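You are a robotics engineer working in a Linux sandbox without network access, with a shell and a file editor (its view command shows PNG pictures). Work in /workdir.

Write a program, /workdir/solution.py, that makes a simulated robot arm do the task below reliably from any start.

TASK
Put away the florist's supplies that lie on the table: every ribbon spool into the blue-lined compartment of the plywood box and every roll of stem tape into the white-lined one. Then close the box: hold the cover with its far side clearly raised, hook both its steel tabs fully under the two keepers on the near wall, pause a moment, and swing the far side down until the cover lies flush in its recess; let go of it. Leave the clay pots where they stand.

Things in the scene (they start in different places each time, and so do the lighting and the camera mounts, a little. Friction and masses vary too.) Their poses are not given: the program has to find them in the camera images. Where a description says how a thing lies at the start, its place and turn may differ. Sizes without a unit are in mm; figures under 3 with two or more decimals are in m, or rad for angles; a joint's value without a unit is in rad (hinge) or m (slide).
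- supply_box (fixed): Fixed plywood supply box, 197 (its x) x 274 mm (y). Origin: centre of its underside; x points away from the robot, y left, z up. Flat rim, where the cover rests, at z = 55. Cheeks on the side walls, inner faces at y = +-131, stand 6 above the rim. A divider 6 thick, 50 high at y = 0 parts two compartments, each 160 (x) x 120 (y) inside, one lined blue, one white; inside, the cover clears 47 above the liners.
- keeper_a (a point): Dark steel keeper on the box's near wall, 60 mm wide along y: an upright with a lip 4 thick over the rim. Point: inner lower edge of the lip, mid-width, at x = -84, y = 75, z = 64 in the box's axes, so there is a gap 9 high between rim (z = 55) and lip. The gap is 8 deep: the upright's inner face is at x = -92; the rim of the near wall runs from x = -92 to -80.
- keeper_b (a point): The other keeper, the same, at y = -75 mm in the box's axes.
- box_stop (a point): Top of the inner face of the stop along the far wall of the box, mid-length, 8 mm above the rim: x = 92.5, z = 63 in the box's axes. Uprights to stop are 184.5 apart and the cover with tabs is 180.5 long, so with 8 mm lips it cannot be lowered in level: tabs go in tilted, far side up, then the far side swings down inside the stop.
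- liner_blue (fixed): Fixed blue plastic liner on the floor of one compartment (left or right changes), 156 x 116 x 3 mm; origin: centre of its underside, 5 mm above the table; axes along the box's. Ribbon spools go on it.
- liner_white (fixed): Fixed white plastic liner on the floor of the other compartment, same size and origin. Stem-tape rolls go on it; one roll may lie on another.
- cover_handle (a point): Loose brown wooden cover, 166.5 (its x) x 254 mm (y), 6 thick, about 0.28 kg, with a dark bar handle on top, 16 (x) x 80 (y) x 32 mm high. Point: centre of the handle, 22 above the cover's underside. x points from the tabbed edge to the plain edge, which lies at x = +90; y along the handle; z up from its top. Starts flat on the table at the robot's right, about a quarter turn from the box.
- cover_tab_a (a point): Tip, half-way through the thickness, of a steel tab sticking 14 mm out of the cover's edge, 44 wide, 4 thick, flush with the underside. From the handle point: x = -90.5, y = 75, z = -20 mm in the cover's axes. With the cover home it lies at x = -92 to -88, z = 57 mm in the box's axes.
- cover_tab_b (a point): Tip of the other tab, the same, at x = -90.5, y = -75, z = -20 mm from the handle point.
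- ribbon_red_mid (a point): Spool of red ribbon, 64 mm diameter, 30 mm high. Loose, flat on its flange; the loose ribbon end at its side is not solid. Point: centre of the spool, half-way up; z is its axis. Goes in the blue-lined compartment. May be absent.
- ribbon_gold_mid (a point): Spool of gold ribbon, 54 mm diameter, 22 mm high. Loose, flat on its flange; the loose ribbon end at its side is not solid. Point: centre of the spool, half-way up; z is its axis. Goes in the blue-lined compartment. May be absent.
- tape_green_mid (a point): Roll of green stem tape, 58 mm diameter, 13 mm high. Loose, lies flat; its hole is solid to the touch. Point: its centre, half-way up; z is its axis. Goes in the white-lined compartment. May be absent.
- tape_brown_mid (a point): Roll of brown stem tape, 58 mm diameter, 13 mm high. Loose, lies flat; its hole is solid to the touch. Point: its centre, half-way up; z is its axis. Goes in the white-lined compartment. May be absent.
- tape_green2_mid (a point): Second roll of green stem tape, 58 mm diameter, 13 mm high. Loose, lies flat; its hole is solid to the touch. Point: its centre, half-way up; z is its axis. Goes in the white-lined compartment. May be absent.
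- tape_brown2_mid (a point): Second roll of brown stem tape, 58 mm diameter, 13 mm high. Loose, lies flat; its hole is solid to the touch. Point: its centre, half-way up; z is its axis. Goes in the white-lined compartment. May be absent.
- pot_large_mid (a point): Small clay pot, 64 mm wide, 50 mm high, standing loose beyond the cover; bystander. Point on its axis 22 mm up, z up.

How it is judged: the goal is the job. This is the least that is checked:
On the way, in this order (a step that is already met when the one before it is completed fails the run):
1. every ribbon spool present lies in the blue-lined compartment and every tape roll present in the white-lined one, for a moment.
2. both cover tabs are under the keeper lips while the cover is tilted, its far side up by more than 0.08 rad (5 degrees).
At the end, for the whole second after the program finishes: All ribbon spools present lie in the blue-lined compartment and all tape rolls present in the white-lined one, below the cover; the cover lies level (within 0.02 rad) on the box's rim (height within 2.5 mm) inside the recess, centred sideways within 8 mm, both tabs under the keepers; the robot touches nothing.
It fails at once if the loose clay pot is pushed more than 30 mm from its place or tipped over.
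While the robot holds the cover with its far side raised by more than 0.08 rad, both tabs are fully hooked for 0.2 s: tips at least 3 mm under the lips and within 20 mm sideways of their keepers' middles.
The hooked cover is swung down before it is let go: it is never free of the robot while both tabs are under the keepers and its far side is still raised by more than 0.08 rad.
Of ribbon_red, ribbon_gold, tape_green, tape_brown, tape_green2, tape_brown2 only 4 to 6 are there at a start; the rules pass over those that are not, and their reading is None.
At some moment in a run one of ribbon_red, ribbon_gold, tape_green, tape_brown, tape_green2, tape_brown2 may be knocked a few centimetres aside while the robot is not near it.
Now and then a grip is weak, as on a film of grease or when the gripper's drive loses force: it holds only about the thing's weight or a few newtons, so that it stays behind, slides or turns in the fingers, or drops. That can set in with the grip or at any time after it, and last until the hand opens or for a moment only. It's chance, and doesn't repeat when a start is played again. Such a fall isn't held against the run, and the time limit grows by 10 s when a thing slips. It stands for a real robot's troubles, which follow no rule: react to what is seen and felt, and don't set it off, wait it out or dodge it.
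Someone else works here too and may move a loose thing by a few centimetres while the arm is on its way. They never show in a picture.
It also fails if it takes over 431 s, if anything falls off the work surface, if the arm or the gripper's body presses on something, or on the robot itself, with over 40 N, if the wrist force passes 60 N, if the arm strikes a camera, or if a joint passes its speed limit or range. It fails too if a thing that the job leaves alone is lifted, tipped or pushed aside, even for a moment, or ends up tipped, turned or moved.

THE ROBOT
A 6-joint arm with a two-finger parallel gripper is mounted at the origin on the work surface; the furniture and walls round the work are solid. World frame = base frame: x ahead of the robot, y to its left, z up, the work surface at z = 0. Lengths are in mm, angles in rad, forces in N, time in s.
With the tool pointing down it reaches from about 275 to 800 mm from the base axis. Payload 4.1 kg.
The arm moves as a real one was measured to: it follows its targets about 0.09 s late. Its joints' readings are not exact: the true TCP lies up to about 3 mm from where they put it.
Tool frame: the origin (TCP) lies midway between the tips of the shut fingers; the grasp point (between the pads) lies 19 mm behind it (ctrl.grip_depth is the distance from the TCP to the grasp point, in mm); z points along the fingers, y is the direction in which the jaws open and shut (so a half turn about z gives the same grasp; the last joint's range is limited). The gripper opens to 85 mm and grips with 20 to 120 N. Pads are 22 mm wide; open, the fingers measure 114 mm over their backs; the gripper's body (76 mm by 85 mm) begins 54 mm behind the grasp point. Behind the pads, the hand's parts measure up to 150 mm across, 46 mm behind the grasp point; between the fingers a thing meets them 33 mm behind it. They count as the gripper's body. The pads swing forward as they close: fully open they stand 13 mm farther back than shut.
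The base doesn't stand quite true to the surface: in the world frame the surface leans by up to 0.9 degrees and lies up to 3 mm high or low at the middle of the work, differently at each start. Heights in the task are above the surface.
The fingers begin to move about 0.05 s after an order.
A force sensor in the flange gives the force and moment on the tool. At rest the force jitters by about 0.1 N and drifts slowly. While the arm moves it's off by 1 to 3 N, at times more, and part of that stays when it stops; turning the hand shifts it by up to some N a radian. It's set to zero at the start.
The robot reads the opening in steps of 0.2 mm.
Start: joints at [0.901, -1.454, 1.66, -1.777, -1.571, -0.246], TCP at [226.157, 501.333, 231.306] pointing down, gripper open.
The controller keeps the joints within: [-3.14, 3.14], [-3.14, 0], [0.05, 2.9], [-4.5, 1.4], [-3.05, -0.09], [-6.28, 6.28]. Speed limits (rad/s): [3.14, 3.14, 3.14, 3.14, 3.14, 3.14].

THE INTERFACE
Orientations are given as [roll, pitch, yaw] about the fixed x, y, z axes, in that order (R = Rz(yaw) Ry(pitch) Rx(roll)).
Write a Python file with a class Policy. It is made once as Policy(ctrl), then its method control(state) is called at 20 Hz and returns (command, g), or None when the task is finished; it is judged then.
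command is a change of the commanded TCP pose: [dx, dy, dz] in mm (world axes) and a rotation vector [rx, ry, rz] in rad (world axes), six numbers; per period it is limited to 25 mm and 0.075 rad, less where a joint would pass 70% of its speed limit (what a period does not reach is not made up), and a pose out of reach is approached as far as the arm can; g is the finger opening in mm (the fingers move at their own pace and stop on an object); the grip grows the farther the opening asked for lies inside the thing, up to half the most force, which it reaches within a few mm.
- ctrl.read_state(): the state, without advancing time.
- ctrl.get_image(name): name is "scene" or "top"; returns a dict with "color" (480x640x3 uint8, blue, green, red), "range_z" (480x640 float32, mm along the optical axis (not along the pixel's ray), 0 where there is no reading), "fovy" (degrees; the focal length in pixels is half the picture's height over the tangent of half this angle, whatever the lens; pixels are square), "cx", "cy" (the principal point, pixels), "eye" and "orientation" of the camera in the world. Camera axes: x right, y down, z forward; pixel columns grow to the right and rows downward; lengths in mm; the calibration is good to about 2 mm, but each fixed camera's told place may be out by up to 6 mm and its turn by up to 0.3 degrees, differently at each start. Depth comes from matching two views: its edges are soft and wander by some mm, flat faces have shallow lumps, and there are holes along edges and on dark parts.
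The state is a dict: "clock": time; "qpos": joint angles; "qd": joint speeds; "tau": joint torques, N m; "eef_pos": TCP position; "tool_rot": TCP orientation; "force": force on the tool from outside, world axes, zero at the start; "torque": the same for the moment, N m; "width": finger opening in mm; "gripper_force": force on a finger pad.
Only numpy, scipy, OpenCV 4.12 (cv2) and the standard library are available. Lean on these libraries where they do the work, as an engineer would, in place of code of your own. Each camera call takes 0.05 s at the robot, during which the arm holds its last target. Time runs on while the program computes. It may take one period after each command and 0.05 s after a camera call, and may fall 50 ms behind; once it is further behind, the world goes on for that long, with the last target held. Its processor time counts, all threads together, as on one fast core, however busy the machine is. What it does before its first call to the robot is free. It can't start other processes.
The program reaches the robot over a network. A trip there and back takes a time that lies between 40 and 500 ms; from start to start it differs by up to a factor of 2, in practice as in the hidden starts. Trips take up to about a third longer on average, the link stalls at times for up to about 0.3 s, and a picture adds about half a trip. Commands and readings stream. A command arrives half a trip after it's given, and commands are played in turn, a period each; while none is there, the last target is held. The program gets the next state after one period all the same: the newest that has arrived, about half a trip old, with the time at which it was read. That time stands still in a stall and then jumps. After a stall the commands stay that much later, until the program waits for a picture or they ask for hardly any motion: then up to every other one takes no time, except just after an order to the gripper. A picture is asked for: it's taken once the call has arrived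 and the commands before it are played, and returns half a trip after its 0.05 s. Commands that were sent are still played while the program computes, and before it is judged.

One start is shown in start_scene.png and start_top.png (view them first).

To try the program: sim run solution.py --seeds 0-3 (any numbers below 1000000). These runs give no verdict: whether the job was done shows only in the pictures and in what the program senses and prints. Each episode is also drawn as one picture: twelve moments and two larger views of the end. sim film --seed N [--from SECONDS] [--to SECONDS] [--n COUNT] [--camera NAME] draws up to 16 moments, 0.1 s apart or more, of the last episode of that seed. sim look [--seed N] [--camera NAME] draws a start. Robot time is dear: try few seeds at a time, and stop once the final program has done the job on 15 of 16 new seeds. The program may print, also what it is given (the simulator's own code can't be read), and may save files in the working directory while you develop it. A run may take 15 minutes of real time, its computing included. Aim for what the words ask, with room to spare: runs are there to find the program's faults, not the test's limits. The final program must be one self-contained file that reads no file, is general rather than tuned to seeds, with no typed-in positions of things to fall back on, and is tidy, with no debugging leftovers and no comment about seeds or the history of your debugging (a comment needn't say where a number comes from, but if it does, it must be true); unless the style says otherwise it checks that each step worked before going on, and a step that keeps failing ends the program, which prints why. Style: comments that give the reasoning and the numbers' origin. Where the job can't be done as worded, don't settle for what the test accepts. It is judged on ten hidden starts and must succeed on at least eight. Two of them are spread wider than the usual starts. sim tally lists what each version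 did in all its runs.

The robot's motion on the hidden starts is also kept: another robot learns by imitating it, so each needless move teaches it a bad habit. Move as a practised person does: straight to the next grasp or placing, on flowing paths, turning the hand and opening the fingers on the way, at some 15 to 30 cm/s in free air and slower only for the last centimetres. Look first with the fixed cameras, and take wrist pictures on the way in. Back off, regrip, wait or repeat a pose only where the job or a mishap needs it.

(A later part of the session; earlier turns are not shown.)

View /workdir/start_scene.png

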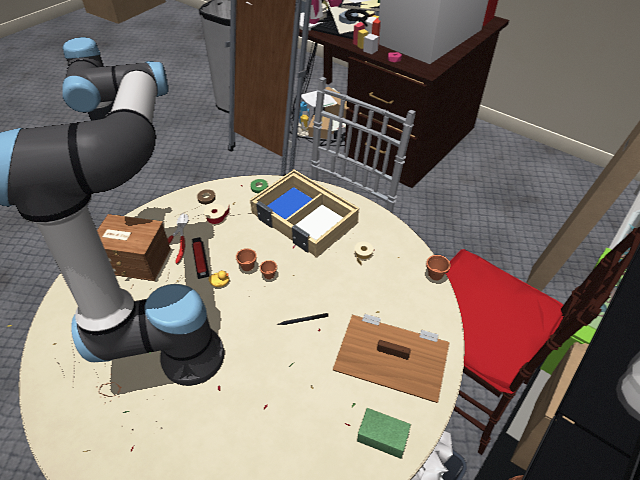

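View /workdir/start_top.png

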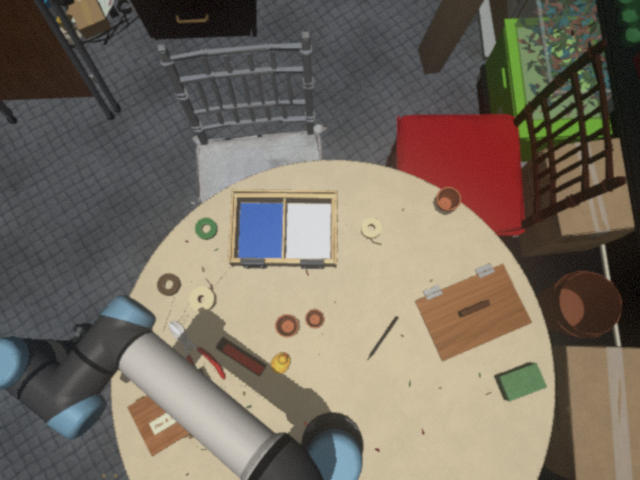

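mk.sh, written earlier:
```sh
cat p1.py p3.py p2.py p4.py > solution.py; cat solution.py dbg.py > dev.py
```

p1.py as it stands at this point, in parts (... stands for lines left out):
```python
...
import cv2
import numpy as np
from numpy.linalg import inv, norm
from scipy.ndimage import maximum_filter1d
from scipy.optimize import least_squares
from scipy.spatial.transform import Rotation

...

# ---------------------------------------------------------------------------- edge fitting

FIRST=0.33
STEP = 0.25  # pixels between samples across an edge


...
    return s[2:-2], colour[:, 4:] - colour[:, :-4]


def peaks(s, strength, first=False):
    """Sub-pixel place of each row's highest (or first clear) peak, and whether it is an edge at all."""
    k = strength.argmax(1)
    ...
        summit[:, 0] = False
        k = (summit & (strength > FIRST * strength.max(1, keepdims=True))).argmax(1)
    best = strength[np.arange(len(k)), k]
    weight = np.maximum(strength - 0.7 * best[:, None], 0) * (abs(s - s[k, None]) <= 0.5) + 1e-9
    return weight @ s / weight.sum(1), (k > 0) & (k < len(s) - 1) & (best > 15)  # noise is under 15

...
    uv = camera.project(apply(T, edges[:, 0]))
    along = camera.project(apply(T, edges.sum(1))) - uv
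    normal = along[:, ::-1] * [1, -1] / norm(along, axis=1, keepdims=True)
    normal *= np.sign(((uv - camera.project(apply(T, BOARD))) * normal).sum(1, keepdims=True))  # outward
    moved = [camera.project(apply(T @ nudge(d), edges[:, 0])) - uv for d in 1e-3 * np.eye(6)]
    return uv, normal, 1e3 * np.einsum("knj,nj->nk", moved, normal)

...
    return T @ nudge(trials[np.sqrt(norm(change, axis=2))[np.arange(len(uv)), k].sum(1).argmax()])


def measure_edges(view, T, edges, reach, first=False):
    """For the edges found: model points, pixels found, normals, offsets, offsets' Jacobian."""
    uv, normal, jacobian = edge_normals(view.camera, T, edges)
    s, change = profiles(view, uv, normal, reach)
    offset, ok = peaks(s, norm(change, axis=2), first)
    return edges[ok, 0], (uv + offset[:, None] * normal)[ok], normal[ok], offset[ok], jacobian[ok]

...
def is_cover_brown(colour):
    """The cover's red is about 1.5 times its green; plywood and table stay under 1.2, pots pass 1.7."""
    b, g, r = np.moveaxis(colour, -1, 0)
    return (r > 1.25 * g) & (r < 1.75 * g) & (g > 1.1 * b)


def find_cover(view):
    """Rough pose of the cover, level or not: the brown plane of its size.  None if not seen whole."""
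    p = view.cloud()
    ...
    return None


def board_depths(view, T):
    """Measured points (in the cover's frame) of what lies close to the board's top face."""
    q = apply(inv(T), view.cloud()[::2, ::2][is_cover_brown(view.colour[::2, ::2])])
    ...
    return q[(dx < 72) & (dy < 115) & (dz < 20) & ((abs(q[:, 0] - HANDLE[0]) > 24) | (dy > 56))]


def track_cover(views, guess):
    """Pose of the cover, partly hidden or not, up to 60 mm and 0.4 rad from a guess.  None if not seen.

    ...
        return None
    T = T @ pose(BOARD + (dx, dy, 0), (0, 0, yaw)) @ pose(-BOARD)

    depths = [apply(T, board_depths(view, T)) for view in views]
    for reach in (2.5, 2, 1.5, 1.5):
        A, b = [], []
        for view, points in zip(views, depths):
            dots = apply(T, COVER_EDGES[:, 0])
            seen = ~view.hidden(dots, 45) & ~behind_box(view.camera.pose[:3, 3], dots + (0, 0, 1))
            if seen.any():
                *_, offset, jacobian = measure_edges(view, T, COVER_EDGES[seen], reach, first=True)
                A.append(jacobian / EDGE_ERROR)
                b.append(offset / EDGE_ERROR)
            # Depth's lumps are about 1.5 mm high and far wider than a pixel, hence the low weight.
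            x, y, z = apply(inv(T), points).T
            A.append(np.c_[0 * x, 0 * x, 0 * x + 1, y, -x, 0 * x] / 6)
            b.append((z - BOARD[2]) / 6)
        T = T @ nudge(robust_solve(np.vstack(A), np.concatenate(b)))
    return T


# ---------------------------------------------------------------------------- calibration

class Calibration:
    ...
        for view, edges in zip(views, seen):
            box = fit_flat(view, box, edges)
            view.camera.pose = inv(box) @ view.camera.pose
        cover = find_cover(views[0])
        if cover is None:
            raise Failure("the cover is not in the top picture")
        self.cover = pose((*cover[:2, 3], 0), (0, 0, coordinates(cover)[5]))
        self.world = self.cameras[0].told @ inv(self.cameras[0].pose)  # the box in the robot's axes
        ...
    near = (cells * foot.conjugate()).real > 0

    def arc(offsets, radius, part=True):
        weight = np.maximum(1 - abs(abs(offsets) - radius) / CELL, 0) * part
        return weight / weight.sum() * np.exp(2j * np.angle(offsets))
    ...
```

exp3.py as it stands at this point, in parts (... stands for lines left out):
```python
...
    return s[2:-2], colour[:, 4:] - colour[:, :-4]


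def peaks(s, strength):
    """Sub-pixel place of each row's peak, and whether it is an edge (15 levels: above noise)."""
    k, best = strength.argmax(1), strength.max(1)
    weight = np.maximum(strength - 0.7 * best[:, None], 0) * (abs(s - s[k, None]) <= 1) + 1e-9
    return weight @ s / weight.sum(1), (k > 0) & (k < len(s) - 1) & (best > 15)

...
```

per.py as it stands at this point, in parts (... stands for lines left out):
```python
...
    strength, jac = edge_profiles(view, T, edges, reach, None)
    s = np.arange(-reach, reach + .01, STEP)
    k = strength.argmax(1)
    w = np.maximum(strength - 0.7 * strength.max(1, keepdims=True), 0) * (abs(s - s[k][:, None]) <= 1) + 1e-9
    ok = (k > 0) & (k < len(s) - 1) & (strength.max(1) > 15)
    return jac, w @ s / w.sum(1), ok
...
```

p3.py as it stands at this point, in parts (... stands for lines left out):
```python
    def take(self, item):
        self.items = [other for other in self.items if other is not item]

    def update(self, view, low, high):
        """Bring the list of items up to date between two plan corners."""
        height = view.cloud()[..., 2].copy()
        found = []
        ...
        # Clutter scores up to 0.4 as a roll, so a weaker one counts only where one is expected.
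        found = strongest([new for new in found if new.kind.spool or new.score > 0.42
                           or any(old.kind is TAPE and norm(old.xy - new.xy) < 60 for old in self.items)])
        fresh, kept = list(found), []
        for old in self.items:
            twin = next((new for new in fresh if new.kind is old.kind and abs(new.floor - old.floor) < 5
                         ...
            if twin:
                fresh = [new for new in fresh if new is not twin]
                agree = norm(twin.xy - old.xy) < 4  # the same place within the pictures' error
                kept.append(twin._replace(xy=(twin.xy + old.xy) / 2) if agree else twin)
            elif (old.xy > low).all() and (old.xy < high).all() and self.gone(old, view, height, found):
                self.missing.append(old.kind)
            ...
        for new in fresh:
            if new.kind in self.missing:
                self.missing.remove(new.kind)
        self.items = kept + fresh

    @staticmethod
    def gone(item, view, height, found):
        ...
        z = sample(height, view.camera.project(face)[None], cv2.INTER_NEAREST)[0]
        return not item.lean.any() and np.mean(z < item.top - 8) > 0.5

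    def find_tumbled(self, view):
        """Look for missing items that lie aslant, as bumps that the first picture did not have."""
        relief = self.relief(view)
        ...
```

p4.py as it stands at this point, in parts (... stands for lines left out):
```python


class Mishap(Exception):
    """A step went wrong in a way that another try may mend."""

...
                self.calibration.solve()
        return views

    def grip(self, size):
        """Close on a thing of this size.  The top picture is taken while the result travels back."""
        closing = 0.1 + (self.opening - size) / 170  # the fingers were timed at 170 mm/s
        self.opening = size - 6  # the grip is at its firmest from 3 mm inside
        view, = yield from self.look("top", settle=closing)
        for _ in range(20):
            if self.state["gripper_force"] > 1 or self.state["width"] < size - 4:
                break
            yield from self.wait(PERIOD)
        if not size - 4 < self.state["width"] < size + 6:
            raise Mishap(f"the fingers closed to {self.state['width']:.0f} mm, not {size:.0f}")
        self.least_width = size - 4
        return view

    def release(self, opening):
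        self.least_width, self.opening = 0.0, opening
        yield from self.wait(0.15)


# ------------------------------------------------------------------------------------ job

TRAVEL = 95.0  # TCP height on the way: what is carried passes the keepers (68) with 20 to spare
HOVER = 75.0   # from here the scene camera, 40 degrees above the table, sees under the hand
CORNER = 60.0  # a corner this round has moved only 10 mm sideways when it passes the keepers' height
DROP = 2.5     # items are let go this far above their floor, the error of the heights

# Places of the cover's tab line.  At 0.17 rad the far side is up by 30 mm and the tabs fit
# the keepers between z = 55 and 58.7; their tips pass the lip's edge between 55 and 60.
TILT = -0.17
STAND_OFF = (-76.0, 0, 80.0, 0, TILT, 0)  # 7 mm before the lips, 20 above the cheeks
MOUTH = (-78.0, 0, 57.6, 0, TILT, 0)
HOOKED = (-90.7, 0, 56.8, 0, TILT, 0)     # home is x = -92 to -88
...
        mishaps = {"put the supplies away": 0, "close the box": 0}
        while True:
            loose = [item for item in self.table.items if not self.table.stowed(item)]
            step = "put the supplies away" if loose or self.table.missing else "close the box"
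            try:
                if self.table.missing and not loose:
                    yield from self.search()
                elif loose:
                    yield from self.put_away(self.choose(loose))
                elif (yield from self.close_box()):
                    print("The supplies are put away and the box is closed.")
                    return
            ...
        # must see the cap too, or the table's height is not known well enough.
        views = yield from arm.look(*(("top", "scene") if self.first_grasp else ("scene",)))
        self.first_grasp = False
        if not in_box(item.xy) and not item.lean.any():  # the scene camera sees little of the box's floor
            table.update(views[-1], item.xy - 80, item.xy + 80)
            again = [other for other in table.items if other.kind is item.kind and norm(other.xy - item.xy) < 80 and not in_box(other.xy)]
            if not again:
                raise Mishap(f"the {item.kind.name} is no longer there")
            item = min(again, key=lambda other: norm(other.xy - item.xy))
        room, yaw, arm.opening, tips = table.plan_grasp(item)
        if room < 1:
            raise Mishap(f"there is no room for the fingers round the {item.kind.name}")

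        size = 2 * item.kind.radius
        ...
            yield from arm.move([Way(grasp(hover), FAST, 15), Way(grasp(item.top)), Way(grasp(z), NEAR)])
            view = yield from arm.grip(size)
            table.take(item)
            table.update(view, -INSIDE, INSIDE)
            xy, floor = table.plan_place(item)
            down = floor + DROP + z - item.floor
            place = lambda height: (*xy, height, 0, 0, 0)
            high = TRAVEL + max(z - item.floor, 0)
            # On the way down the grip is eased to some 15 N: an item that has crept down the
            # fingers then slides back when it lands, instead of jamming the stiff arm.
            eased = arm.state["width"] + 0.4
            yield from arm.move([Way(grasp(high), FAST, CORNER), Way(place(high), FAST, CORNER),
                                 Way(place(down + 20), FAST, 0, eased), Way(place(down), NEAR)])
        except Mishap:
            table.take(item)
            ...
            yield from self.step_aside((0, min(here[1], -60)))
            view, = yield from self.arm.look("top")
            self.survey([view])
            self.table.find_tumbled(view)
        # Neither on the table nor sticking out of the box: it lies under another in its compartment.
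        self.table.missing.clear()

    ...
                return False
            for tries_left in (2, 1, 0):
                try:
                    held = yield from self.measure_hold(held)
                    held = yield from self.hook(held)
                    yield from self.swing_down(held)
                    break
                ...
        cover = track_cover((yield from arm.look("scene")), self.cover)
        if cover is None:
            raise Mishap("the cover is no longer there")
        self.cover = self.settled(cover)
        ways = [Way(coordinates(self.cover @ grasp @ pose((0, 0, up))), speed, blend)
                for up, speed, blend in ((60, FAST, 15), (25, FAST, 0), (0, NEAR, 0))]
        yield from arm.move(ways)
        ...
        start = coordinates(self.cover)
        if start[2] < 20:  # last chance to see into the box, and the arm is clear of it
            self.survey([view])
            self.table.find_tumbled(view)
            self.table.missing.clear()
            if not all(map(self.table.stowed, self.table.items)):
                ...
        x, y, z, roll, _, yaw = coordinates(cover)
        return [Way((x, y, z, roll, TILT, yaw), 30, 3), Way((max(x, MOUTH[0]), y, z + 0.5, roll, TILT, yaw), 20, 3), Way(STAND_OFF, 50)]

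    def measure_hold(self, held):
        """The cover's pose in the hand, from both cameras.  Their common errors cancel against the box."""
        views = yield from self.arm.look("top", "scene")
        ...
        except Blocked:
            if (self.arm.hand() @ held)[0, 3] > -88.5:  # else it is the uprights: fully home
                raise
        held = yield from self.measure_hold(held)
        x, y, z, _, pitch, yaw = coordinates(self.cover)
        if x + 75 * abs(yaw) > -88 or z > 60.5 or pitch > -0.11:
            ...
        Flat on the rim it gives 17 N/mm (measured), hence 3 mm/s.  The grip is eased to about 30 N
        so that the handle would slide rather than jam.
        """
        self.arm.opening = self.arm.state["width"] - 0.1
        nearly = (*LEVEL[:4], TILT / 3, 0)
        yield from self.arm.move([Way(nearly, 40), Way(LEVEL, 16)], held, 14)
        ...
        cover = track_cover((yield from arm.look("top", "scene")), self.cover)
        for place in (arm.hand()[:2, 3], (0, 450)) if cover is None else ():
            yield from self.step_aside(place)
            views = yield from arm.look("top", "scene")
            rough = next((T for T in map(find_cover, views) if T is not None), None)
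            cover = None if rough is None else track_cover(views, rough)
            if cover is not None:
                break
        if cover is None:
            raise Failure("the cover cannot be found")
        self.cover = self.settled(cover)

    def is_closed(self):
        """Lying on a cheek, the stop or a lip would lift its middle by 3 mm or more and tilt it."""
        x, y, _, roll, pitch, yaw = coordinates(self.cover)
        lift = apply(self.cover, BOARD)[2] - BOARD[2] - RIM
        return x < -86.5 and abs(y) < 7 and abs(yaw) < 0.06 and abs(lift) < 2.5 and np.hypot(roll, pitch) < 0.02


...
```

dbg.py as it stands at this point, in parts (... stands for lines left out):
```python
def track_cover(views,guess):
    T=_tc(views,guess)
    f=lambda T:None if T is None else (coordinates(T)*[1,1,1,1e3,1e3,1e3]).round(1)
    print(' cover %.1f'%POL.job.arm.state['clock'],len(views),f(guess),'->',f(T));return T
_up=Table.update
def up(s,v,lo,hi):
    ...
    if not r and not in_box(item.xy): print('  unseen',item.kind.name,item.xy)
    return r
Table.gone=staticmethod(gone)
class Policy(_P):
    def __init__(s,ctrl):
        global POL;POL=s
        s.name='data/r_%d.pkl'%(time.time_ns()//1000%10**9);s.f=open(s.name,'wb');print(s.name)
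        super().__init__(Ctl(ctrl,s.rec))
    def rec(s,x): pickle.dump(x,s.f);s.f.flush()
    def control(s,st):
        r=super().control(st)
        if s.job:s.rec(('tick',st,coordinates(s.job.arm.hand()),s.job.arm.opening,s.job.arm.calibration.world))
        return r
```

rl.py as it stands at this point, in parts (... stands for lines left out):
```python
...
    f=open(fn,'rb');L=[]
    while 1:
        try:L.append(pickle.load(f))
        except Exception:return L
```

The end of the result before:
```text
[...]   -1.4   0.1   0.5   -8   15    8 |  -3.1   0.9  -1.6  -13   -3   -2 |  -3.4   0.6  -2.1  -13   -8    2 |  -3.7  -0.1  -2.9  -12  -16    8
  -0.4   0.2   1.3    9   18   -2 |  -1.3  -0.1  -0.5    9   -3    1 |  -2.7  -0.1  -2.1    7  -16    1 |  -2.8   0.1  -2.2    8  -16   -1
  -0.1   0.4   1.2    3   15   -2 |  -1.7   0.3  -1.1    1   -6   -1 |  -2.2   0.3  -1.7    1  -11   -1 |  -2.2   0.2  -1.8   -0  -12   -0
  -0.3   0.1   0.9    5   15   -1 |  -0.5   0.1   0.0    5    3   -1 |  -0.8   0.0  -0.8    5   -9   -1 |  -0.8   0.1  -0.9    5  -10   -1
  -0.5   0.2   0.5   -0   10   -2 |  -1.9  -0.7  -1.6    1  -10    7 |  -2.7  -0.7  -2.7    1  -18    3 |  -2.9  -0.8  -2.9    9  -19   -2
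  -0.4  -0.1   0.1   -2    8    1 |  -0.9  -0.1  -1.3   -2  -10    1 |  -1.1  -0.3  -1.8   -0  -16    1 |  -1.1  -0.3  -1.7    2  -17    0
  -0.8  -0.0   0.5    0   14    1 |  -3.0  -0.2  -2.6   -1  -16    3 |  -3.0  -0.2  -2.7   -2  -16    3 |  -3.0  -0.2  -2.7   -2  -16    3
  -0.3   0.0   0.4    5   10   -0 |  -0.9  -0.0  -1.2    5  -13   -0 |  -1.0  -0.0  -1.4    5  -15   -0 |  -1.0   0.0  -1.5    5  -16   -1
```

```bash
cd /workdir; cat > t13.py <<'E'
exec(open('t12.py').read().split('R=[]')[0])
orig=S.measure_edges
def chroma(view,T,edges,reach,first=False):
    uv,normal,jac=edge_normals(view.camera,T,edges)
    side=np.maximum(((view.camera.project(apply(T,edges[:,0]-(0,0,6)))-uv)*normal).sum(1),0)
    s=np.arange(-3,3.01,.25)
    c=sample(view.colour,(uv+.5*side[:,None]*normal)[:,None]+s[:,None]*normal[:,None])
    if MODE==0: f=c[...,2]-K*c[...,1]
    else: f=(c[...,2]+10)/(c[...,1]+10)
    a,b=f[:,:4].mean(1,keepdims=True),f[:,-4:].mean(1,keepdims=True)
    if MODE==0:
        b=np.maximum(b,LO*a);ok=(a-b)[:,0]>12;share=np.clip((f-b)/np.maximum(a-b,1),0,1);off=(share[:,4:-4].sum(1))*.25+s[4]-.125+(.5-SH)*side
    else:
        b=np.maximum(b,1.1);ok=(a-b)[:,0]>.15;share=np.clip((f-b)/np.maximum(a-b,.01),0,1);off=(share[:,4:-4].sum(1))*.25+s[4]-.125+(.5-SH)*side
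    return None,None,None,off[ok],jac[ok]
R=[]
for MODE,K,LO,SH in((0,1.15,-9,.4),(0,1.15,0,.3),(0,1.25,0,.3),(1,0,0,.7)):
    S.measure_edges=chroma
    R.append([coordinates(inv(r)@track_cover(vs,g))*[1,1,1,1e3,1e3,1e3] for vs,g,r in cases])
for row in zip(*R):print(' |'.join(''.join('%6.1f'%v for v in x[:3])+''.join('%5.0f'%v for v in x[3:]) for x in row))
E
python3 t13.py
```

```text
 -75.4  -0.7  72.4   -1 -165   -7 | -76.0  -0.7  72.5   -4 -159   -5 | -76.5  -0.6  71.7   -7 -162   -4 | -75.7  -0.6  73.0   -6 -156   -5
 -91.2  -0.4  58.2   -1 -166   -1 | -92.1  -0.6  58.4   -4 -162   -1 | -92.8  -0.5  58.0   -8 -162    0 | -91.9  -0.7  59.0   -6 -158   -1
 -89.8   2.7  52.5   16  -28   -7 | -90.3   2.0  53.0    5  -14   -4 | -91.6   0.7  55.0   -3    1    3 | -89.9   1.4  54.2    5   -9    2
 -78.0   0.9  81.2  -29 -135    3 | -78.7   0.8  81.6  -35 -129    3 | -79.4   0.5  81.3  -41 -126    5 | -78.5   0.9  82.1  -37 -125    3
 -90.5  -0.2  57.2   -4 -168   -1 | -91.4  -0.4  57.7   -6 -163   -0 | -92.1  -0.4  57.3  -11 -161    1 | -91.2  -0.5  58.2   -9 -159   -0
 -89.8   2.7  53.6   15  -20   -8 | -90.3   2.1  53.9    5   -8   -6 | -91.2   1.1  55.7   -3    9    1 | -89.7   1.8  54.7    5   -4   -1
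 -76.1   0.7  80.5    8 -167   -4 | -76.4   0.8  80.9    6 -160   -2 | -76.9   0.8  81.2    8 -155    1 | -76.5   1.0  81.6    6 -155   -2
 -90.3   0.8  56.3   -6 -170   -4 | -90.7   0.8  56.9   -9 -163   -4 | -91.5   0.8  57.5   -9 -156   -1 | -91.0   0.9  57.6  -10 -158   -3
  -2.8  -0.2  -1.7   -5   -4    5 |  -3.1   0.0  -3.0   -1  -14    2 |  -3.1  -0.1  -3.9    4  -21    2 |  -3.3  -0.5  -3.4    3  -17    3
  -2.3   0.0  -1.8   -5   -6    2 |  -2.7  -0.2  -3.1   -1  -17    1 |  -2.9  -0.3  -4.1    0  -24    2 |  -2.6  -0.2  -2.9   -0  -17    2
  -1.4   0.1  -1.0    4   -4   -1 |  -1.4   0.1  -2.0    8  -11   -4 |  -1.4   0.2  -2.8   12  -18   -6 |  -2.1  -0.1  -2.8    7  -19   -3
  -0.5   0.2  -0.5    1   -5    0 |  -1.0   0.1  -1.7   -1  -11    1 |  -1.5  -0.2  -2.7   -2  -16    1 |  -1.1   0.1  -2.1   -1  -19    1
  -2.1  -0.9  -1.7    7   -7   -1 |  -2.2  -0.9  -3.0   15  -17   -3 |  -2.1  -0.8  -3.8   17  -24   -5 |  -2.7  -1.0  -3.7   16  -24   -4
  -1.3  -0.3  -1.6    0  -12    0 |  -1.9  -0.6  -3.3    2  -22   -0 |  -2.3  -1.0  -4.4    3  -27   -1 |  -2.0  -0.6  -3.5    3  -26   -1
  -2.4  -0.4  -2.0    3   -8    1 |  -2.6  -0.2  -3.4   10  -19   -4 |  -2.4  -0.2  -3.9   13  -23   -5 |  -2.9  -0.4  -3.8   10  -23   -3
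  -0.9   0.2  -1.2    3  -12   -1 |  -1.7  -0.1  -2.7    1  -21   -1 |  -2.1  -0.5  -3.6    1  -23    0 |  -1.8  -0.1  -3.0    1  -24   -0
```

```bash
cd /workdir; python3 - <<'E'
s=open('p1.py').read()
a=s.index("    depths = [apply(T, board_depths");b=s.index("    return T\n",a)
s=s[:a]+'''    depths = [apply(T, board_depths(view, T)) for view in views]
    for _ in range(4):
        A, b = [], []
        for view, points, own in zip(views, depths, np.eye(len(views))):
            offset, jacobian = board_outline(view, T)
            # Blur and glare move a whole outline in or out; that is one more unknown for each view.
            A.append(np.c_[jacobian, np.tile(own, (len(offset), 1))] / EDGE_ERROR)
            b.append(offset / EDGE_ERROR)
            # Depth's lumps are about 1.5 mm high and far wider than a pixel, hence the low weight.
            x, y, z = apply(inv(T), points).T
            A.append(np.c_[0 * x, 0 * x, 0 * x + 1, y, -x, np.zeros((len(x), 1 + len(views)))] / DW)
            b.append((z - BOARD[2]) / DW)
            A.append(np.r_[np.zeros(6), own][None] * GW); b.append([0])
        T = T @ nudge(robust_solve(np.vstack(A), np.concatenate(b))[:6])
'''+s[b:]
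s=s.replace('''def track_cover(''','''DW=4;GW=5;SH=.4;MODE=0
def board_outline(view, T):
    """How far outside the pose T the board's outline lies (pixels), and the Jacobian of that.

    Brightness would mislead: gaps, shadows and the box's edges lie close by.  But red less 1.15
    green is large on the board and near zero on plywood, lit or not.  Summing it across the edge
    gives the board's extent, whatever the blur.  The side face, where seen, is some 40 % as bright.
    """
    dots = apply(T, COVER_EDGES[:, 0])
    uv, normal, jacobian = edge_normals(view.camera, T, COVER_EDGES)
    seen = ~view.hidden(dots, 45) & ~behind_box(view.camera.pose[:3, 3], dots + (0, 0, 1))
    if MODE:
        *_, offset, jacobian = measure_edges(view, T, COVER_EDGES[seen], 1.5)
        return offset,jacobian
    side = np.maximum(((view.camera.project(dots - 6 * T[:3, 2]) - uv) * normal).sum(1), 0)
    across = side[:, None] / 2 + np.arange(-3, 3 + STEP / 2, STEP)
    colour = sample(view.colour, uv[:, None] + across[..., None] * normal[:, None])
    brown = colour[..., 2] - 1.15 * colour[..., 1]
    inside, outside = brown[:, :4].mean(1, keepdims=True), brown[:, -4:].mean(1, keepdims=True)
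    share = np.clip((brown[:, 4:-4] - outside) / np.maximum(inside - outside, 1), 0, 1)
    offset = across[:, 4] + STEP * (share.sum(1) - 0.5) - SH * side
    seen &= (inside - outside)[:, 0] > 12
    return offset[seen], jacobian[seen]


def track_cover(''')
open('p1.py','w').write(s)
E
sh mk.sh; cat > t13.py <<'E'
exec(open('t12.py').read().split('R=[]')[0])
R=[]
for S.MODE,S.DW,S.GW,S.SH in((0,4,5,.4),(0,2.5,5,.4),(0,2.5,5,.25),(1,2.5,5,.4)):
    R.append([coordinates(inv(r)@track_cover(vs,g))*[1,1,1,1e3,1e3,1e3] for vs,g,r in cases])
for row in zip(*R):print(' |'.join(''.join('%6.1f'%v for v in x[:3])+''.join('%5.0f'%v for v in x[3:]) for x in row))
E
python3 t13.py
```

```text
 -75.5  -0.8  72.0    2 -167   -7 | -75.3  -0.8  71.8    4 -168   -6 | -75.4  -0.8  71.7    4 -169   -6 | -74.9  -0.4  71.4    5 -170   -4
 -91.5  -0.5  58.2   -2 -163   -1 | -91.4  -0.5  58.2   -2 -163   -1 | -91.5  -0.6  58.1   -2 -163   -1 | -91.4  -2.0  58.1   -2 -163    1
 -90.1   2.6  54.1    3   -7   -6 | -90.0   2.7  53.8    3   -8   -6 | -90.3   2.5  53.8    3   -9   -6 | -88.6   2.2  53.4    4   -7   -1
 -78.3   1.0  81.1  -31 -133    3 | -78.3   1.0  80.9  -31 -134    3 | -78.4   0.9  80.8  -30 -135    3 | -78.5   1.0  80.6  -31 -137    1
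 -90.8  -0.3  57.3   -6 -165   -1 | -90.8  -0.3  57.3   -6 -165   -0 | -90.9  -0.4  57.2   -6 -165   -1 | -91.3  -0.9  57.2   -6 -165    1
 -90.0   2.6  55.2    3    1   -7 | -89.9   2.6  55.2    3    3   -6 | -90.1   2.5  55.1    3    2   -6 | -87.7   1.3  55.2    6    5   -0
 -76.2   0.6  80.4    9 -166   -3 | -76.1   0.6  80.3   10 -166   -3 | -76.2   0.6  80.2   10 -166   -3 | -76.0   0.2  80.4   11 -165   -2
 -90.3   0.8  56.5   -6 -167   -4 | -90.3   0.8  56.3   -6 -168   -4 | -90.4   0.8  56.2   -6 -169   -4 | -90.8  -1.3  56.7   -5 -164   -0
  -2.9  -0.3  -2.5   -2  -10    4 |  -2.9  -0.3  -2.6   -2  -11    4 |  -2.7  -0.1  -2.5   -2  -10    4 |  -1.7  -0.2  -2.3    1   -8    8
  -2.2   0.0  -1.9   -0   -7    1 |  -2.2   0.0  -1.9    0   -7    1 |  -2.1   0.1  -2.0    0   -7    1 |  -0.7   0.4  -1.3    4   -2   -0
  -1.1   0.0  -0.1   -0    2    0 |  -1.1  -0.0  -0.4   -1   -0    1 |  -0.8   0.0  -0.2   -1    2    0 |   0.0   0.2   0.3    0    6   -0
  -0.4   0.2   0.4    1    4    0 |  -0.5   0.2   0.2    2    4    0 |  -0.4   0.2   0.3    2    5    0 |  -0.2   0.0   0.4    4    9   -0
  -2.0  -0.8  -1.5    6   -6   -1 |  -2.0  -0.8  -1.7    7   -8   -2 |  -1.8  -0.7  -1.6    7   -7   -2 |  -0.7   0.2  -1.4    8   -5   -3
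  -1.1  -0.2  -0.9   -2   -4    1 |  -1.2  -0.2  -1.4   -2   -6    1 |  -1.1  -0.2  -1.3   -2   -5    1 |  -0.5  -0.2  -1.4   -1   -4    0
  -2.2  -0.4  -0.8   -3    1    3 |  -2.2  -0.5  -1.0   -3   -1    3 |  -1.9  -0.4  -0.8   -3    1    3 |  -0.7  -0.2  -0.4   -2    5    3
  -0.8   0.1  -0.4    2   -3   -0 |  -0.9   0.1  -0.7    2   -3   -0 |  -0.8   0.1  -0.6    3   -2   -0 |  -0.3   0.0  -0.5    5    2   -0
```

```bash
cd /workdir; cat > ed.py <<'E'
def edit(fn,*pairs):
    s=open(fn).read()
    for a,b in pairs:
        if isinstance(a,tuple):
            i=s.index(a[0]);j=s.index(a[1],i);s=s[:i]+b+s[j:]
        else:
            assert s.count(a)==1,(s.count(a),a);s=s.replace(a,b)
    open(fn,'w').write(s)
E
python3 - <<'E'
from ed import edit
edit('p1.py',
(("def peaks(","    weight = np.max"),'''def peaks(s, strength):
    """Sub-pixel place of each row's peak, and whether it is an edge at all."""
    k, best = strength.argmax(1), strength.max(1)
'''),
("<= 0.5) + 1e-9","<= 1) + 1e-9"),("from scipy.ndimage import maximum_filter1d\n",""),("FIRST=0.33\n",""),
("    normal *= np.sign(((uv - camera.project(apply(T, BOARD))) * normal).sum(1, keepdims=True))  # outward\n",""),
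(", reach, first=False):",", reach):"),("axis=2), first)","axis=2))"),("DW=4;GW=5;SH=.4;MODE=0\n",""),
(("    if MODE:","    side = np.max"),'''    outward = np.sign(((uv - view.camera.project(apply(T, BOARD))) * normal).sum(1, keepdims=True))
    normal, jacobian = outward * normal, outward * jacobian
'''),
("SH * side","0.3 * side"),("some 40 % as bright","about 0.3 as brown"),("1 + len(views)))] / DW","1 + len(views)))] / 4"),("BOARD[2]) / DW","BOARD[2]) / 4"),
("            A.append(np.r_[np.zeros(6), own][None] * GW); b.append([0])\n",""),
("            b.append(offset / EDGE_ERROR)\n","            b.append(offset / EDGE_ERROR)\n            A.append(np.r_[np.zeros(6), own][None] / 0.2)\n            b.append([0])\n"),
("(r > 1.25 * g)","(r > 1.3 * g)"),
(("def find_cover(","def board_depths"),''),
("# ---------------------------------------------------------------------------- calibration",'''def find_cover(views):
    """Pose of the cover, level or not, without a guess: the brown plane of its size.  None if not seen."""
    for view in views:
        p = view.cloud()
        for board in blobs(is_cover_brown(view.colour) & (abs(p[..., 2] - 60) < 70), 1500):
            plane = fit_plane(p[board], (20, 10, 6, 5))
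            q = apply(inv(plane), p[board])
            centre, size, yaw = fit_rectangle(q[abs(q[:, 2]) < 5])
            if (abs(size - (185, 270)) > 50).any():  # 166.5 x 254, perhaps with a brown neighbour
                continue
            cover = track_cover(views, plane @ pose((*centre, 0), (0, 0, yaw)) @ pose(-BOARD))
            if cover is not None:
                # The tabs' steel straps reach some 10 mm onto the board: that edge is the less brown.
                straps = np.stack(np.meshgrid([19, 22], [-85, -75, -65, 65, 75, 85], 6), -1).reshape(-1, 3)
                options = [cover, cover @ pose(BOARD, (0, 0, np.pi)) @ pose(-BOARD)]
                colours = [sample(view.colour, view.camera.project(apply(T, straps))[None])[0].mean(0) for T in options]
                return options[np.argmax([b / r for b, _, r in colours])]
    return None


# ---------------------------------------------------------------------------- calibration'''),
("cover = find_cover(views[0])","cover = find_cover(views)"),("the cover is not in the top picture","the cover is not in the pictures"),
)
edit('p3.py',
('''    def update(self, view, low, high):
        """Bring the list of items up to date between two plan corners."""''','''    def update(self, view, low, high):
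        """Bring the list of items up to date between two plan corners.  Returns those seen."""'''),
("        fresh, kept = list(found), []","        fresh, seen, kept = list(found), [], []"),
("kept.append(twin._replace","seen.append(twin._replace"),
("        self.items = kept + fresh\n","        self.items = kept + seen + fresh\n        return seen + fresh\n"),
(("    def find_tumbled","        for bump"),'''    def find_tumbled(self, view, hand):
        """Look for missing items that lie aslant, as bumps that the first picture did not have."""
        if not self.missing:
            return
        relief = self.relief(view)
        rise = relief - np.maximum(self.ground, self.tops(4))
        if hand[2] < 140:  # its fingers would pass for a bump
            rise[norm(self.plan - hand[:2], axis=2) < 90] = 0
'''),
)
edit('p4.py',
(("    def grip(self","    def release"),'''    def grip(self, size):
        """Close on a thing of this size.  The top picture is taken while the result travels back."""
        for may_repeat in (True, False):
            closing = 0.1 + (self.opening - size) / 170  # the fingers were timed at 170 mm/s
            self.opening = size - 10
            view, = yield from self.look("top", settle=closing)
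            for _ in range(20):  # after a stall of the link the reading may still be an old one
                if self.state["gripper_force"] > 1 or self.state["width"] < size - 8:
                    break
                yield from self.wait(PERIOD)
            # Held at the very tips, the fingers flex and read up to 4.5 mm less than the size.
            if abs(self.state["width"] - size) > 7:
                raise Mishap(f"the fingers closed to {self.state['width']:.0f} mm, not {size:.0f}")
            if self.state["gripper_force"] > FIRM / 2 or not may_repeat:
                break
            print(f"{self.state['clock']:.1f} s: the grip is weak ({self.state['gripper_force']:.0f} N); gripping again")
            yield from self.release(size + 10)
            yield from self.wait(0.1)
        self.least_width = min(self.state["width"] - 2.5, size - 6)
        return view

    def eased(self, size, force):
        """The opening to ask for to hold the gripped thing with less force.

        The flex of the fingers is in proportion to the force; the drive adds 1 mm per 43 N (measured).
        """
        flex = max(size - self.state["width"], 0) / max(self.state["gripper_force"], FIRM / 2)
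        return size - force * (flex + 1 / 43)

'''),
('''class Mishap(''','''FIRM = 60.0  # N on a pad in a sound grip


class Mishap('''),
(("            step = \"put","                elif (yield"),'''            step = "put the supplies away" if loose else "close the box"
            try:
                if loose:
                    yield from self.put_away(self.choose(loose))
'''),
(("        if not in_box(item.xy) and not","        room, yaw"),'''        if not in_box(item.xy) and not item.lean.any():  # the scene camera sees little of the box's floor
            again = [other for other in table.update(views[-1], item.xy - 80, item.xy + 80)
                     if other.kind is item.kind and not in_box(other.xy)]
            if again:
                item = min(again, key=lambda other: norm(other.xy - item.xy))
            elif not any(other is item for other in table.items):
                yield from self.search()
                raise Mishap(f"the {item.kind.name} is no longer there")
'''),
("            table.update(view, -INSIDE, INSIDE)\n","            table.update(view, -INSIDE, INSIDE)\n            table.find_tumbled(view, arm.hand()[:3, 3])\n"),
("eased to some 15 N","eased to 20 N"),('''            eased = arm.state["width"] + 0.4\n''',''),("FAST, 0, eased), Way(place(down), NEAR)","FAST), Way(place(down), NEAR)"),
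("Way(place(high), FAST, CORNER),","Way(place(high), FAST, CORNER, arm.eased(size, 20)),"),
("            self.table.find_tumbled(view)\n        # Nei","            self.table.find_tumbled(view, self.arm.hand()[:3, 3])\n        # Nei"),
("            self.table.find_tumbled(view)\n            self.table.missing","            self.table.find_tumbled(view, arm.hand()[:3, 3])\n            self.table.missing"),
("        self.cover = self.settled(cover)\n        ways","        if norm(gap(self.cover, cover) * SCALE) > 8:  # else the earlier sight, from two cameras, is the better\n            self.cover = self.settled(cover)\n        ways"),
("held = yield from self.measure_hold(held)\n                    held","held = yield from self.measure_hold(held, 1.0)\n                    held"),
("held = yield from self.measure_hold(held)\n        x, y","held = yield from self.measure_hold(held, 0.5)\n        x, y"),
(("    def measure_hold","    def hook"),'''    def measure_hold(self, held, sideways):
        """The cover's pose in the hand, from both cameras, whose own errors cancel against the box.

        Pictures and kinematics are each good to about 1 mm, so they are averaged, unless they
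        differ by more than that explains: then the cover has slid and the pictures count alone.
        `sideways` is their share along the handle, where the jaws do not centre the cover.
        """
        views = yield from self.arm.look("top", "scene")
        expected = self.arm.hand() @ held
        cover = track_cover(views, expected)
        if cover is None or self.arm.state["width"] < self.arm.least_width:
            raise Mishap("the cover is not seen in the hand")
        change = gap(expected, cover)
        if (abs(change) < (3, 6, 3, 0.02, 0.02, 0.02)).all():
            change *= (0.5, sideways, 0.5, 0.5, 0.5, 0.5)
        self.cover = expected @ nudge(change)
        return held @ nudge(change)

'''),
('''self.arm.opening = self.arm.state["width"] - 0.1''','self.arm.opening = self.arm.eased(16, 30)'),
(("            views = yield from arm.look(\"top\", \"scene\")\n            rough","            if cover is not None"),'''            cover = find_cover((yield from arm.look("top", "scene")))
'''),
("abs(lift) < 2.5 and np.hypot(roll, pitch) < 0.02","abs(lift) < 2.5 and abs(roll) < 0.016 and abs(pitch) < 0.025"),
)
edit('dbg.py',
("    def rec(s,x): pickle.dump(x,s.f);s.f.flush()\n",'''    def rec(s,x):
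        if x[0]=='img':
            s.n=getattr(s,'n',0)+1;fn=s.name[:-4]+'_%d.img'%s.n;pickle.dump(x,open(fn,'wb'));x=('ref',fn)
        pickle.dump(x,s.f);s.f.flush()
'''),
("'%POL.job.arm.state['clock'],len(views)","'%(POL.job.arm.state['clock'] if POL.job else 0),len(views)"),
("class Policy(_P):",'''_mv=Arm.move
def mv(s,ways,held=np.eye(4),force=20.):
    try: yield from _mv(s,ways,held,force)
    except Blocked as b:
        print('  touch %.1f'%s.state['clock'],force,coordinates(s.hand()@held)*[1,1,1,1e3,1e3,1e3]);raise
Arm.move=mv
class Policy(_P):'''))
edit('rl.py',("except Exception:return L","except Exception:return [pickle.load(open(x[1],'rb')) if isinstance(x[0],str) and x[0]=='ref' else x for x in L]"))
E
sh mk.sh; df -h . | tail -1; sim run dev.py --seeds 4-7
```

```text
/dev/vda        252G  3.4G   78G   5% /
seed 4: stopped at 4.46 s: the program stopped with an error, or used up its computing time (4.46 s, 0.57 s of it while the program computed)
  peaks (forces smoothed over 0.04 s; joint_speed as a share of its limit): {'wrist_N': 0.89, 'joint_speed': 0.2}
  printed:
    Traceback (most recent call last):
      File "/workdir/dev.py", line 1259, in control
        r=super().control(st)
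      File "/workdir/dev.py", line 1209, in control
        return next(self.steps, None)
      File "/workdir/dev.py", line 931, in run
        yield from self.put_away(self.choose(loose))
      File "/workdir/dev.py", line 988, in put_away
        again = [other for other in table.update(views[-1], item.xy - 80, item.xy + 80)
                                    ~~~~~~~~~~~~^^^^^^^^^^^^^^^^^^^^^^^^^^^^^^^^^^^^^^^
    TypeError: 'NoneType' object is not iterable
    data/r_148906279.pkl
     cover 0.0 2 [-226.7 -419.8   -0.8    2.1    2.7  537.5] -> [-226.3 -419.8    0.2    0.3    7.9  541.1]
     upd 0.0 + t(-118,309,0|0.92) t(-224,295,0|0.91) t(-187,378,0|0.89) r(145,-229,0|0.49) -  []
seed 5: stopped at 4.81 s: the program stopped with an error, or used up its computing time (4.81 s, 0.57 s of it while the program computed)
  peaks (forces smoothed over 0.04 s; joint_speed as a share of its limit): {'wrist_N': 1.11, 'joint_speed': 0.16}
  printed:
    Traceback (most recent call last):
      File "/workdir/dev.py", line 1259, in control
        r=super().control(st)
      File "/workdir/dev.py", line 1209, in control
        return next(self.steps, None)
      File "/workdir/dev.py", line 931, in run
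        yield from self.put_away(self.choose(loose))
      File "/workdir/dev.py", line 988, in put_away
        again = [other for other in table.update(views[-1], item.xy - 80, item.xy + 80)
                                    ~~~~~~~~~~~~^^^^^^^^^^^^^^^^^^^^^^^^^^^^^^^^^^^^^^^
    TypeError: 'NoneType' object is not iterable
    data/r_149126382.pkl
     cover 0.0 2 [ -92.6 -308.1   -0.6   -8.7    1.7 3000. ] -> [ -92.6 -306.8   -0.3   -4.8    1.7 3004.2]
     upd 0.0 + t(-158,216,0|0.92) t(-192,316,0|0.90) t(48,246,0|0.88) t(-48,362,0|0.83) g(-152,403,0|0.29) -  []
seed 6: stopped at 5.14 s: the program stopped with an error, or used up its computing time (5.14 s, 0.57 s of it while the program computed)
  peaks (forces smoothed over 0.04 s; joint_speed as a share of its limit): {'wrist_N': 1.05, 'joint_speed': 0.21}
  printed:
    Traceback (most recent call last):
      File "/workdir/dev.py", line 1259, in control
        r=super().control(st)
      File "/workdir/dev.py", line 1209, in control
        return next(self.steps, None)
      File "/workdir/dev.py", line 931, in run
        yield from self.put_away(self.choose(loose))
      File "/workdir/dev.py", line 988, in put_away
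        again = [other for other in table.update(views[-1], item.xy - 80, item.xy + 80)
                                    ~~~~~~~~~~~~^^^^^^^^^^^^^^^^^^^^^^^^^^^^^^^^^^^^^^^
    TypeError: 'NoneType' object is not iterable
    data/r_149050391.pkl
     cover 0.0 2 [-158.3 -310.1   -0.5   -2.6    5.8 3112.9] -> [-158.1 -309.6    0.    -2.3    1.4 3112.4]
     upd 0.0 + t(-233,387,0|0.92) t(-199,307,0|0.90) t(-27,331,0|0.88) r(-95,212,0|0.43) -  []
seed 7: stopped at 4.98 s: the program stopped with an error, or used up its computing time (4.98 s, 0.59 s of it while the program computed)
  peaks (forces smoothed over 0.04 s; joint_speed as a share of its limit): {'wrist_N': 1.38, 'joint_speed': 0.17}
  printed:
    Traceback (most recent call last):
      File "/workdir/dev.py", line 1259, in control
        r=super().control(st)
      File "/workdir/dev.py", line 1209, in control
        return next(self.steps, None)
      File "/workdir/dev.py", line 931, in run
        yield from self.put_away(self.choose(loose))
      File "/workdir/dev.py", line 988, in put_away
        again = [other for other in table.update(views[-1], item.xy - 80, item.xy + 80)
                                    ~~~~~~~~~~~~^^^^^^^^^^^^^^^^^^^^^^^^^^^^^^^^^^^^^^^
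    TypeError: 'NoneType' object is not iterable
    data/r_149180041.pkl
     cover 0.0 2 [-262.6 -405.4   -2.4    3.5  -14.2  614.1] -> [-262.5 -405.    -1.3    2.4   -9.   615. ]
     upd 0.0 + t(-183,398,0|0.93) t(18,207,0|0.89) t(-9,-217,0|0.71) r(-98,331,0|0.47) g(-249,303,0|0.43) -  []
seed 4 drawn, picture: /workdir/pics/film_27_4.png
seed 5 drawn, picture: /workdir/pics/film_27_5.png
seed 6 drawn, picture: /workdir/pics/film_27_6.png
seed 7 drawn, picture: /workdir/pics/film_27_7.png
4 run
```

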